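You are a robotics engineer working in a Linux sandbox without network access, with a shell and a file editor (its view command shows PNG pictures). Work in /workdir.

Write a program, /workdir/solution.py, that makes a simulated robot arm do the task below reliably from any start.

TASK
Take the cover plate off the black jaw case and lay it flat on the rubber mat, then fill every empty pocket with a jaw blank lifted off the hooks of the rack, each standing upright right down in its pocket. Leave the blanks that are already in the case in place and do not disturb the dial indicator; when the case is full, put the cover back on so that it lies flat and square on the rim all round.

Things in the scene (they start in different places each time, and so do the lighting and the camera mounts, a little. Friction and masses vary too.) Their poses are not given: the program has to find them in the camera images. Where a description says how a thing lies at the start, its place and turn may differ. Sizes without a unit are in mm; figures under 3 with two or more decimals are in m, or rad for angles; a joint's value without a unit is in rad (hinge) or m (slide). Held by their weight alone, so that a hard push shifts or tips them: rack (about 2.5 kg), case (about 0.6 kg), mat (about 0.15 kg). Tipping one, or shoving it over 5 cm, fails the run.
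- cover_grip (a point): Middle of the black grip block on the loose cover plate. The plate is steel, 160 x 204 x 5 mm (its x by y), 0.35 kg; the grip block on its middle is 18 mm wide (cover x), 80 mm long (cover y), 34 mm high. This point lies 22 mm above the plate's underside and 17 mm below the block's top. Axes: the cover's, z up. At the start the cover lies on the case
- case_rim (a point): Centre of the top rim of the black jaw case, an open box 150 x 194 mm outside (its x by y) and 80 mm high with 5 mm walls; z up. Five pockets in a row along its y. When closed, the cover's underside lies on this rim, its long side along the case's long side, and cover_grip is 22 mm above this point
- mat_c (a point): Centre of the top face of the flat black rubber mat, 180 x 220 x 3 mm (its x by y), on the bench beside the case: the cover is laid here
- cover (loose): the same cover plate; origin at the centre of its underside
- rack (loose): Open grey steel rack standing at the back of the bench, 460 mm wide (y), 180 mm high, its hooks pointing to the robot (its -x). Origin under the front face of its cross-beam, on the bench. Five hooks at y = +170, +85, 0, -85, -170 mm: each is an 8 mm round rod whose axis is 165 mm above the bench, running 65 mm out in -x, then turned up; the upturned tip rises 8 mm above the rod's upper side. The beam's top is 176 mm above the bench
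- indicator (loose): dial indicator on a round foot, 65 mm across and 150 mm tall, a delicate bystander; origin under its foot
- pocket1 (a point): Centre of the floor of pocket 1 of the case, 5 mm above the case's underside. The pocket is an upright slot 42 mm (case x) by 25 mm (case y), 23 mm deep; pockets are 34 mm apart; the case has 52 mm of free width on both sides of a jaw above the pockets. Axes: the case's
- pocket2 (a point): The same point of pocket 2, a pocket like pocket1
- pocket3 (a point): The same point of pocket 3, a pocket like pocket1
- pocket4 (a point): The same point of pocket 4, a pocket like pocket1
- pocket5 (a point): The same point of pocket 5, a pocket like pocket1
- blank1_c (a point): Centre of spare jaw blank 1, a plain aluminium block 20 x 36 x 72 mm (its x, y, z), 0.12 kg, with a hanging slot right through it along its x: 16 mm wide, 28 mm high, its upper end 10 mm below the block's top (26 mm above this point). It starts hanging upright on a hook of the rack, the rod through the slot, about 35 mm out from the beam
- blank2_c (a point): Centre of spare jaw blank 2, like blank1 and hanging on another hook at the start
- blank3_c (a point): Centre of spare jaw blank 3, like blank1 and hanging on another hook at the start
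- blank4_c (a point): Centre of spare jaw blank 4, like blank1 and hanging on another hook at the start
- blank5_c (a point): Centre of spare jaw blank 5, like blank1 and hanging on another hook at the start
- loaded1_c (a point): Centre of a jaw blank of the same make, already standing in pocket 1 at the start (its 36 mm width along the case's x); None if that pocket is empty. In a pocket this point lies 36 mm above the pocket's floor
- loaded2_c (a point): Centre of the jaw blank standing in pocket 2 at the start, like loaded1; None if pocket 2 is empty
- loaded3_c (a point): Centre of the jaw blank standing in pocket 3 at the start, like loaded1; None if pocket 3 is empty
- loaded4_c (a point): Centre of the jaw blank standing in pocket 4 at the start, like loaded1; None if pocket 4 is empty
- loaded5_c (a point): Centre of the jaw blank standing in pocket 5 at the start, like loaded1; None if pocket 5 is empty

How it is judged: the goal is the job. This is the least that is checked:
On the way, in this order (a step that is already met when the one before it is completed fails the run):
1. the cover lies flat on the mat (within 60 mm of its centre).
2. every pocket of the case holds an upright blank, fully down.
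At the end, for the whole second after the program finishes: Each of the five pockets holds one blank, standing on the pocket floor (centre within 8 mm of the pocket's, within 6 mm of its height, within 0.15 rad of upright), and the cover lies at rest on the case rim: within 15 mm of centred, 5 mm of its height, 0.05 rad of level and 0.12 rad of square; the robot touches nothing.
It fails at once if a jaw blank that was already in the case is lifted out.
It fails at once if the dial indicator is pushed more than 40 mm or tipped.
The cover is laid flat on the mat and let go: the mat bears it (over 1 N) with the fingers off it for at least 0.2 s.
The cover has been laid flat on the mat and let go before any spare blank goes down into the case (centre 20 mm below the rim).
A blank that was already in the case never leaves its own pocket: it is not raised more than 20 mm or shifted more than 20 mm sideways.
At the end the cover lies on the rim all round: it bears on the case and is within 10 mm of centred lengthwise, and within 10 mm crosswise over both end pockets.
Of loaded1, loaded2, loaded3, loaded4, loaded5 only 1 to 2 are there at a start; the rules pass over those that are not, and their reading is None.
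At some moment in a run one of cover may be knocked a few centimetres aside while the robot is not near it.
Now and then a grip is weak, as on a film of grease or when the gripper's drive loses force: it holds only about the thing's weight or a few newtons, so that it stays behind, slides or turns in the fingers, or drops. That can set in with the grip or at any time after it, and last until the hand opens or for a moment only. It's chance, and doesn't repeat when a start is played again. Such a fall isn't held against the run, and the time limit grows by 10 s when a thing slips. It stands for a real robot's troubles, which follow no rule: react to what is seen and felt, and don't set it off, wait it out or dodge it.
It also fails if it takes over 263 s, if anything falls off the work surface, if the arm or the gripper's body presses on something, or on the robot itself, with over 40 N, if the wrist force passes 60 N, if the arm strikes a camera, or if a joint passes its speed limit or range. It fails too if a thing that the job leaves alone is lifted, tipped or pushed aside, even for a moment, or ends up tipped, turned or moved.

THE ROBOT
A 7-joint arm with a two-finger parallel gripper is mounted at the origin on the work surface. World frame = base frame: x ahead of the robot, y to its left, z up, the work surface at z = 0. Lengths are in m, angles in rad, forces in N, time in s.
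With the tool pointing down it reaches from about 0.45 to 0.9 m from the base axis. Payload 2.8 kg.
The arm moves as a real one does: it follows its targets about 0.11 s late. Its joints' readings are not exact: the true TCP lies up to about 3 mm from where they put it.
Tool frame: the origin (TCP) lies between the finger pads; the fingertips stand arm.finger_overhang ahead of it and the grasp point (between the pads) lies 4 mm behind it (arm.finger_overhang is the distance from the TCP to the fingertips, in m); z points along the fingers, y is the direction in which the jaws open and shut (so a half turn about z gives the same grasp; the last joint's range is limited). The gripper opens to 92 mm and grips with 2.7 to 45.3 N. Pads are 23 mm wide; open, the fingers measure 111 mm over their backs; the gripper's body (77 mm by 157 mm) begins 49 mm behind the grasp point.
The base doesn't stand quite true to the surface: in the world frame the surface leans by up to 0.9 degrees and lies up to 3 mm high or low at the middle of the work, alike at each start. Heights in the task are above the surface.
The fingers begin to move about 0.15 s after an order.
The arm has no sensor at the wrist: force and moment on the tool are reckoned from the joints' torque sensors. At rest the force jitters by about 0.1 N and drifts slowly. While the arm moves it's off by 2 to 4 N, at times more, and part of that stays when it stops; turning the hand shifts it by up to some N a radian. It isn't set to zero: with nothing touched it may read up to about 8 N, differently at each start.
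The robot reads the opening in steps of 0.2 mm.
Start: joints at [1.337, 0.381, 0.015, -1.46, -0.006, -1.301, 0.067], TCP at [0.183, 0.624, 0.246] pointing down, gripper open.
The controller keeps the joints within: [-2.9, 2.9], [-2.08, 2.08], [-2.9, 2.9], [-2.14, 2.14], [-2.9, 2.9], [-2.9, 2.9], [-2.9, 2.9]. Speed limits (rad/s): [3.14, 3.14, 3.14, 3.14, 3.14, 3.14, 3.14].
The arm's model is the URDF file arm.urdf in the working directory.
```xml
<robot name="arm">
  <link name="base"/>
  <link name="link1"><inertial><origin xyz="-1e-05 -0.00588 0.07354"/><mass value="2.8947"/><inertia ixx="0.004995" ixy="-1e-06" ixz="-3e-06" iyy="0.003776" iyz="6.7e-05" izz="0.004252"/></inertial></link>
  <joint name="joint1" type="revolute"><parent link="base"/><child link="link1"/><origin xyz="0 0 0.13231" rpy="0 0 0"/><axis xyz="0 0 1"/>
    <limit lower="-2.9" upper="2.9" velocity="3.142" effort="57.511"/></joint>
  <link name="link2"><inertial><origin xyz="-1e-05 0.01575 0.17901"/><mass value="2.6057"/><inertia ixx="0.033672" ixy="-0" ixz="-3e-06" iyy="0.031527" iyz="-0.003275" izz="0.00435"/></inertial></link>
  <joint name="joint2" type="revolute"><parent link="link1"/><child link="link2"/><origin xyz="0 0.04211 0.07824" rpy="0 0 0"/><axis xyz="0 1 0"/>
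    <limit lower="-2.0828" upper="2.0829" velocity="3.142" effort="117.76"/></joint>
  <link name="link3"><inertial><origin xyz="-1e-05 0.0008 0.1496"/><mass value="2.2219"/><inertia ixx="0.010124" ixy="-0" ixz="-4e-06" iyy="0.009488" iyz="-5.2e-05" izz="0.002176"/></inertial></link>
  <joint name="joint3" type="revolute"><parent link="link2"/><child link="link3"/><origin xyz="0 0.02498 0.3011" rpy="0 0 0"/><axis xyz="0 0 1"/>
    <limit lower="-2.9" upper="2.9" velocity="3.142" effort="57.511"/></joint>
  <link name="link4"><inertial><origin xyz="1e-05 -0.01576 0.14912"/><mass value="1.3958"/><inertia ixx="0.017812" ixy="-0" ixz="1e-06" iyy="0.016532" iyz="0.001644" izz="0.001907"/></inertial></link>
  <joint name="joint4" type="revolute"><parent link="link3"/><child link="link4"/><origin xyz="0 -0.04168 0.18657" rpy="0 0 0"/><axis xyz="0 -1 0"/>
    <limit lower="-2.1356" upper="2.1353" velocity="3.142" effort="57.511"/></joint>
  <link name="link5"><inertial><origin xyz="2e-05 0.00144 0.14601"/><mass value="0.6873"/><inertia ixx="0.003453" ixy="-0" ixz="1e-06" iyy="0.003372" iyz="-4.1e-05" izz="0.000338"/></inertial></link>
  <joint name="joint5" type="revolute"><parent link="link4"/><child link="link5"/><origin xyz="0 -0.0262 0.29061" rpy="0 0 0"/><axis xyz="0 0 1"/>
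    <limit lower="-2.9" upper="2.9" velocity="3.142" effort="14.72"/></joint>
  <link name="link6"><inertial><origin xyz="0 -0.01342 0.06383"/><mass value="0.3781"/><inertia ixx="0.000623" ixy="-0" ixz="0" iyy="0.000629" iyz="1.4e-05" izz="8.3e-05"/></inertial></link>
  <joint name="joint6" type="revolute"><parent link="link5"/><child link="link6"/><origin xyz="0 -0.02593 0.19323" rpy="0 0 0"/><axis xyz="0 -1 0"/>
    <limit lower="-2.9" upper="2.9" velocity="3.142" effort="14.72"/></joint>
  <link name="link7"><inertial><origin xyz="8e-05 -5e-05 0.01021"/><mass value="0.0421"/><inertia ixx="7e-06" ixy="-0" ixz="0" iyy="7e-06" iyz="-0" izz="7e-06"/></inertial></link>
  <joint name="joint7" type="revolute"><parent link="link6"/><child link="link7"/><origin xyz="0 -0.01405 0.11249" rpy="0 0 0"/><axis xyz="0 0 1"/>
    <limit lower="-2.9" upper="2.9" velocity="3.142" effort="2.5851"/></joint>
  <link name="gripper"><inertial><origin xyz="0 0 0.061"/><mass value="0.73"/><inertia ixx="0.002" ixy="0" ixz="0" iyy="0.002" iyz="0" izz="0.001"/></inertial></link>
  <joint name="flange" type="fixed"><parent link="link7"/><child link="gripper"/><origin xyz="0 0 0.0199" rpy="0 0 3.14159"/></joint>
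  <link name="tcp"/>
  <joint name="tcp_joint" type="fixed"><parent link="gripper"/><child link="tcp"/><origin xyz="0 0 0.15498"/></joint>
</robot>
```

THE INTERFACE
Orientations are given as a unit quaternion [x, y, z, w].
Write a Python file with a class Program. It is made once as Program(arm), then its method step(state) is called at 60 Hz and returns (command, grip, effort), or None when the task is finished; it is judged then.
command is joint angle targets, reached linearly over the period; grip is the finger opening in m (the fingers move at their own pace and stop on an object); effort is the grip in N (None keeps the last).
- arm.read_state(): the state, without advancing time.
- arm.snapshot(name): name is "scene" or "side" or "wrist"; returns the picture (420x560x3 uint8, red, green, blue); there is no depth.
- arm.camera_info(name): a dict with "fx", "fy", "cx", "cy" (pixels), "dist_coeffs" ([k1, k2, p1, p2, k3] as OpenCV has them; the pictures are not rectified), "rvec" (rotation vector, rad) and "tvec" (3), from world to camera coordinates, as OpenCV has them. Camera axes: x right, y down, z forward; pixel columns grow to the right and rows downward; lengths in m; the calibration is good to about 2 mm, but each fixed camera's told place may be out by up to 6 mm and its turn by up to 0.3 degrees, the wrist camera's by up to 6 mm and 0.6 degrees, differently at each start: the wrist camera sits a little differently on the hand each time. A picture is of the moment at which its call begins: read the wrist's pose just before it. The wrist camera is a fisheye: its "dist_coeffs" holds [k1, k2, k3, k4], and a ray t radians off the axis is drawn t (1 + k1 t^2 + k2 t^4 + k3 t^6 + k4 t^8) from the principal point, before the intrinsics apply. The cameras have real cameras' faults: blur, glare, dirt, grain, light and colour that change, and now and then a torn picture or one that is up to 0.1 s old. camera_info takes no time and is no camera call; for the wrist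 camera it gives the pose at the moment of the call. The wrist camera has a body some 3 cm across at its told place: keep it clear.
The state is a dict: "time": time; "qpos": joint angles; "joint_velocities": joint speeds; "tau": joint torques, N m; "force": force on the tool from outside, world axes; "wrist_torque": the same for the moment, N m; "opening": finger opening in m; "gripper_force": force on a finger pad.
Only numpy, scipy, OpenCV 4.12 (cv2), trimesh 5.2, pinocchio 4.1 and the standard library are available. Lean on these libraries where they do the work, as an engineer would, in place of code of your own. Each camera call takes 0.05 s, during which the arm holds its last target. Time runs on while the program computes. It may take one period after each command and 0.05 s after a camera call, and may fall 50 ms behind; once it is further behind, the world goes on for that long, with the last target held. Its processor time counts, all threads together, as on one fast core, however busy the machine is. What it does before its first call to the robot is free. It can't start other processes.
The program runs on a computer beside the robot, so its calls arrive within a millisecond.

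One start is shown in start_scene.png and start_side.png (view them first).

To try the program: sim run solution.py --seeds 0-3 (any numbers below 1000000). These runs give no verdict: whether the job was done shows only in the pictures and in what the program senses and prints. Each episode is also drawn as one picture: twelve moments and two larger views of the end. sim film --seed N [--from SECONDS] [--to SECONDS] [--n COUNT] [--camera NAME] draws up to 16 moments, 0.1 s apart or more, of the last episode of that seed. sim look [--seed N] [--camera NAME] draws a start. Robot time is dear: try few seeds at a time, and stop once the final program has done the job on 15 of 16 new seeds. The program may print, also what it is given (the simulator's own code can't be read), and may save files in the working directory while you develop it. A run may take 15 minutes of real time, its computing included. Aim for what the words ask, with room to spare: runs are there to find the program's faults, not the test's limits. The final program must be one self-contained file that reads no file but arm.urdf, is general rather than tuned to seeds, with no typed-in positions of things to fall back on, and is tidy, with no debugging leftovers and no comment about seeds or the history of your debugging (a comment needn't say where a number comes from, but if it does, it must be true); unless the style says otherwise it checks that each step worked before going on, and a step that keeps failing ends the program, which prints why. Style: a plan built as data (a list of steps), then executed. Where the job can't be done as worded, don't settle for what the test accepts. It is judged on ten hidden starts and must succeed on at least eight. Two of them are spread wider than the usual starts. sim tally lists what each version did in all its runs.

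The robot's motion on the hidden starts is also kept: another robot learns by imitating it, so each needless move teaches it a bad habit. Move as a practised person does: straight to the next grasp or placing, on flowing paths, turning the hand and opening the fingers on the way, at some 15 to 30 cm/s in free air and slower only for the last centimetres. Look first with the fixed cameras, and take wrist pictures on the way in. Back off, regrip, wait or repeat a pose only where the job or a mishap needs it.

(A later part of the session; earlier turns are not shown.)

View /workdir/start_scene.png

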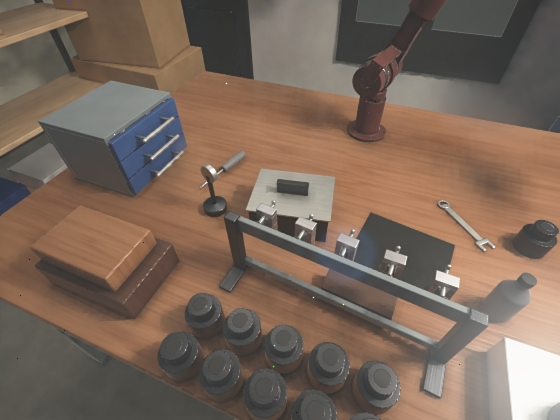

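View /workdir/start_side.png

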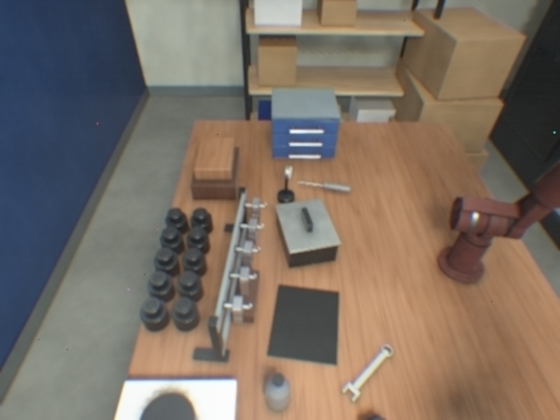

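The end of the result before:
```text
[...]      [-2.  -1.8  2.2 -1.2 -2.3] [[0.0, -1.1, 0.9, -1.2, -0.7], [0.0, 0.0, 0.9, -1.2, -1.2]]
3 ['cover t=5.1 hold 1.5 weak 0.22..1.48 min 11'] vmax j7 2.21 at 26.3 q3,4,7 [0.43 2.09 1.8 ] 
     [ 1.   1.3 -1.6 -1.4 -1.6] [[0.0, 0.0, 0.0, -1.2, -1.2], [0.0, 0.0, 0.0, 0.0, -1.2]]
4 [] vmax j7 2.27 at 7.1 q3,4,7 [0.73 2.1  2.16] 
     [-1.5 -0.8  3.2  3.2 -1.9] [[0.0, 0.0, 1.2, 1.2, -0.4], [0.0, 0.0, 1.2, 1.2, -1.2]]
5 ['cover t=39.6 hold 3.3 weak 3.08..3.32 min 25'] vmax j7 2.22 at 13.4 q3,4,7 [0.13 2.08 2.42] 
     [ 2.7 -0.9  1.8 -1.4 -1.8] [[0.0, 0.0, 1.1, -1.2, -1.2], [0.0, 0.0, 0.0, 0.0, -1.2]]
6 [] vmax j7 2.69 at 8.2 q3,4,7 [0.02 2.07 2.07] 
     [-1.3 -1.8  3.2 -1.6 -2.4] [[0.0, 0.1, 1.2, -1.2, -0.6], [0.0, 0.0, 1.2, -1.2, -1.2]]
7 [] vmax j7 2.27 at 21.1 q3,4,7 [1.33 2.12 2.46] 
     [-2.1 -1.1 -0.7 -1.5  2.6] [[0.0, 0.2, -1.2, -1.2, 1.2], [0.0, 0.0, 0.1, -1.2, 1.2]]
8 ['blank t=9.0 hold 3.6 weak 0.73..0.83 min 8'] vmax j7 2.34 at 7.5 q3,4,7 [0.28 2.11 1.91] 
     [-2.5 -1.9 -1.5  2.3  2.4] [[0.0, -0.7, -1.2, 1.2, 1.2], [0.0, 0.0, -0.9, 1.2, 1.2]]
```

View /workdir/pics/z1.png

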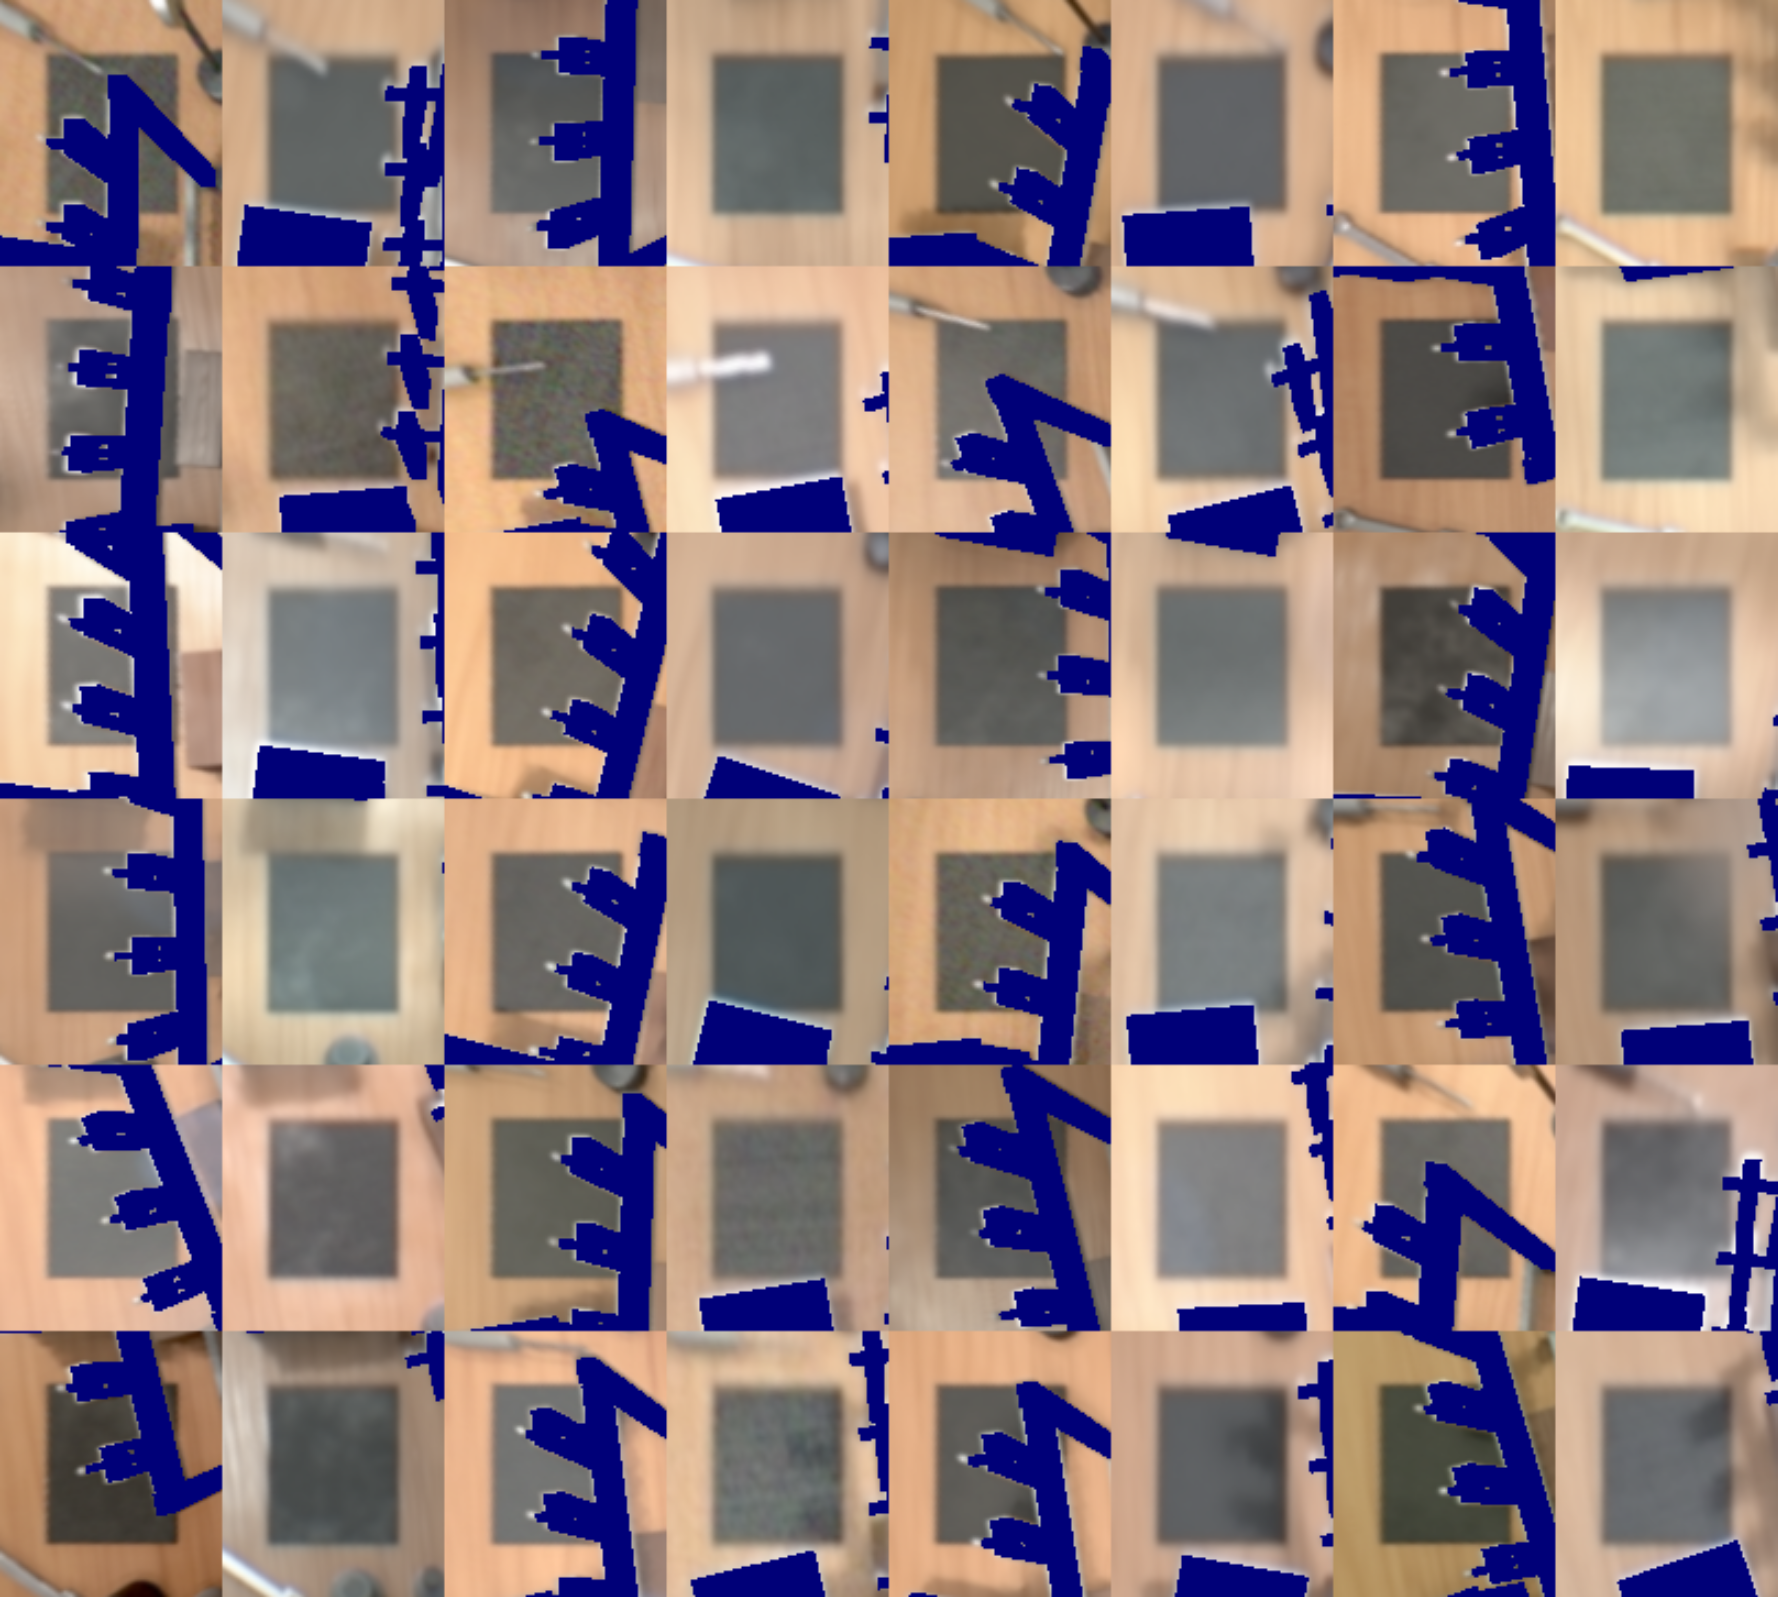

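```bash
cd /workdir; python3 dev/view.py 1 9 14; python3 dev/view.py 4 7.5 20.3 | grep -v -e case; python3 dev/plot.py data/r6.pkl 0 22
```

View /workdir/pics/v4.png

View /workdir/pics/v1.png

```text
10 9.62 wrist take_blank [ 632.4 -146.1  179.9    0.3   -0.4    2.2] gf 0
      rack    q=0.41 d [-3.  -1.1  5.5 -0.1 -0.1  0.1] local [138.7  26.4   5.5  -0.1  -0.1   2.5]
      spare0  q=0.40 d [ 1.  -1.  -0.  -0.8 -0.1 -1.4] local [ -31.6 -170.6  142.9   -0.9   -0.    -1.7]
11 10.41 wrist grip [ 667.9 -144.6  153.5   -0.4   -0.6    0.9] gf 40
      spare0  q=0.26 d [-0.9  0.  -0.1  0.1  0.2  0.1] local [  -1.1   -0.    10.2 -179.9   -0.3   -0.1]
12 10.97 wrist take_blank [ 666.5 -145.   164.1   -0.4   -0.4    0.8] gf 40
      spare0  q=0.27 d [-0.2 -0.1  0.1  0.1  0.   0. ] local [  -0.4    0.1   10.1 -179.9   -0.1   -0. ]
      spare0  q=0.56 d [-4.3 -0.1  0.3  0.  -3.   0.1] local [  -4.5    0.1   10.  -180.     3.    -0.1]
      spare0  q=0.57 d [-0.1 -0.  -0.1 -0.  -0.   0.4] local [ -4.5   0.2  10.1 180.    3.   -0.5]
13 11.89 wrist take_blank [ 668.  -145.2  153.8   -0.4   -0.6    0.8] gf 0
      spare0  q=0.59 d [-5.9 -0.5 -0.3 -1.1 -0.7  0.8] local [ -37.6 -170.8  142.7   -1.9   -0.7   -0.9]
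14 12.56 wrist grip [ 660.9 -145.5  152.7   -1.3   -0.8    1.5] gf 39
      spare0  q=0.47 d [-1.   0.2 -1.6 -0.6  0.1 -0.1] local [ -0.1  -0.2  11.  179.4   0.1   0.1]
15 13.12 wrist take_blank [ 659.7 -145.4  165.    -1.4   -1.     1.6] gf 39
      spare0  q=0.53 d [ 0.1  0.1 -0.2 -0.2  0.  -0.1] local [  0.1  -0.2  10.7 179.7   0.1   0.2]
      spare0  q=0.56 d [-0.3  0.2 -1.2 -0.2 -0.2 -0.1] local [ -0.3  -0.3  11.6 179.7   0.3   0.2]
      spare0  q=0.59 d [-0.   0.  -0.6 -0.6 -0.1 -0.1] local [ -0.   -0.1  11.  179.2   0.2   0.2]
(12.825, 'pockets', 'wrist', [0.0, 0.02, 1.2, 1.2, -0.36])
10 7.86 wrist take_blank [500.7 125.2 181.6   0.4  -0.3  13.6] gf 0
      rack    q=0.55 d [ 2.4 -2.5  2.8  0.1 -0.  -0.2] local [ 65.5 -22.1   2.9   0.1  -0.   13.9]
      spare4  q=0.39 d [-1.   0.2  0.1 -0.2 -0.4  0.4] local [-39.5 170.1 143.2  -0.2  -0.5  -0.3]
11 8.68 wrist grip [537.3 132.9 155.4   0.2  -0.7  13.5] gf 40
      spare4  q=0.47 d [-2.2  0.   1.1  0.  -0.2  0.1] local [  -2.2   -0.     9.  -180.     0.2   -0.1]
12 9.24 wrist take_blank [536.4 131.9 167.    0.1  -0.7  13.4] gf 40
      spare4  q=0.63 d [-0.2  0.  -0.3 -0.   0.   0. ] local [ -2.3  -0.    9.7 180.    0.1  -0.1]
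      spare4  q=0.71 d [-1.3 -0.  -3.4  0.  -0.4 -0. ] local [  -3.4   -0.    12.8 -180.     0.5   -0.1]
      spare4  q=0.64 d [ 0.  -0.   0.9 -0.  -0.1  0. ] local [  -3.4    0.    12.  -180.     0.6   -0.1]
13 10.18 wrist take_blank [537.5 133.  155.6   0.2  -0.8  13.5] gf 0
      spare4  q=0.59 d [-2.1 -0.2  0.9 -0.3 -0.1  0.8] local [-41.5 169.9 143.9  -0.5  -0.4   0.4]
14 10.78 wrist grip [535.3 131.7 155.2  -0.1  -0.8  14.1] gf 40
      spare4  q=0.51 d [-0.1  0.  -0.8 -0.4  0.  -0. ] local [ -0.1  -0.   10.1 179.6   0.1   0. ]
15 11.34 wrist take_blank [532.7 131.6 167.6  -0.1  -0.7  14.2] gf 40
      spare4  q=0.55 d [-0.1 -0.1 -0.3 -0.1 -0.  -0. ] local [ -0.2   0.1  10.2 179.8   0.1   0. ]
      spare4  q=0.58 d [ 0.2 -0.  -3.2 -0.1 -2.8 -0. ] local [  0.2   0.   13.  179.8   2.9   0. ]
      spare4  q=0.57 d [-0.4 -0.1 -1.1 -0.2 -0.1 -0. ] local [ -0.4   0.1  10.9 179.7   0.2   0.1]
16 12.82 wrist stand_blank [427.3 173.8 145.4  -0.3  -0.4  94.3] gf 40
      spare4  q=0.51 d [ 0.4  0.2  0.1 -0.1  0.1 -0. ] local [  0.   -0.1  10.3 179.7   0.    0.1]
      spare4  q=0.49 d [ 1.4  0.1  2.5 -0.1  0.8 -0. ] local [  1.   -0.1   7.9 179.8  -0.7   0.1]
      spare4  q=0.51 d [ 0.5  0.1  0.4 -0.4  0.3 -0.1] local [  0.1  -0.1  10.  179.5  -0.1   0.2]
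17 14.16 wrist stand_blank [431.  171.4  53.1  -0.2  -0.2  95.3] gf 40
      spare4  q=0.48 d [ 0.4  0.1  0.1 -0.  -0.   0. ] local [  0.4  -0.1  10.  179.8   0.1   0.1]
      spare4  q=0.49 d [ 1.2  0.1  1.6 -0.   0.1  0. ] local [  1.2  -0.1   8.5 179.8  -0.    0.1]
      spare4  q=0.49 d [ 0.4  0.2  0.2 -0.1  0.   0. ] local [  0.3  -0.2   9.9 179.7   0.    0.1]
18 15.99 wrist take_blank [523.8  40.3 183.    0.3  -0.4  13.4] gf 0
      rack    q=0.42 d [-0.8 -1.2  0.1 -0.1 -0.1  0.1] local [ 65.9 -23.6   0.3  -0.   -0.1  13.9]
      spare3  q=0.43 d [-1.   1.2  0.5 -0.8 -0.1  1.5] local [-41.4  86.1 143.6  -0.7  -0.1   1.2]
19 16.74 wrist grip [554.3  50.7 156.   -0.4  -0.5  15.2] gf 40
      spare3  q=0.41 d [-0.9 -0.  -1.2  0.1 -0.3  0. ] local [  -1.2    0.    11.3 -179.9    0.3   -0. ]
20 17.31 wrist take_blank [553.4  48.2 167.5  -0.5  -0.4  15. ] gf 40
      spare3  q=0.54 d [-0.1  0.  -0.5  0.   0.   0. ] local [  -1.2    0.    11.4 -180.     0.2   -0.1]
      spare3  q=0.62 d [-1.2  0.  -3.5  0.  -0.5  0. ] local [  -2.3   -0.    14.4 -180.     0.7   -0. ]
      spare3  q=0.63 d [-0.  -0.  -0.  -0.   0.   0.1] local [ -2.3   0.   14.4 180.    0.7  -0.1]
21 18.24 wrist take_blank [554.7  49.6 156.2  -0.5  -0.5  15.1] gf 0
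      spare3  q=0.48 d [-0.5 -0.1 -0.6 -0.2 -0.2 -0.2] local [-41.6  85.8 142.5  -0.8  -0.3   1.1]
22 18.81 wrist grip [553.9  48.6 154.6  -0.7  -0.5  14.8] gf 40
      spare3  q=0.48 d [-0.5  0.  -1.  -0.1 -0.2  0. ] local [ -0.2  -0.   10.  179.9   0.3  -0. ]
23 19.38 wrist take_blank [551.5  48.8 167.4  -0.6  -0.5  14.9] gf 40
      spare3  q=0.58 d [-0.1  0.  -0.3 -0.  -0.   0. ] local [ -0.3  -0.    9.9 180.    0.2  -0. ]
      spare3  q=0.63 d [-1.1 -0.  -2.8  0.  -0.5  0. ] local [ -1.2   0.   12.5 180.    0.7  -0. ]
      spare3  q=0.59 d [-0.4  0.  -1.  -0.  -0.1  0. ] local [ -0.5  -0.   10.7 180.    0.4  -0. ]
```

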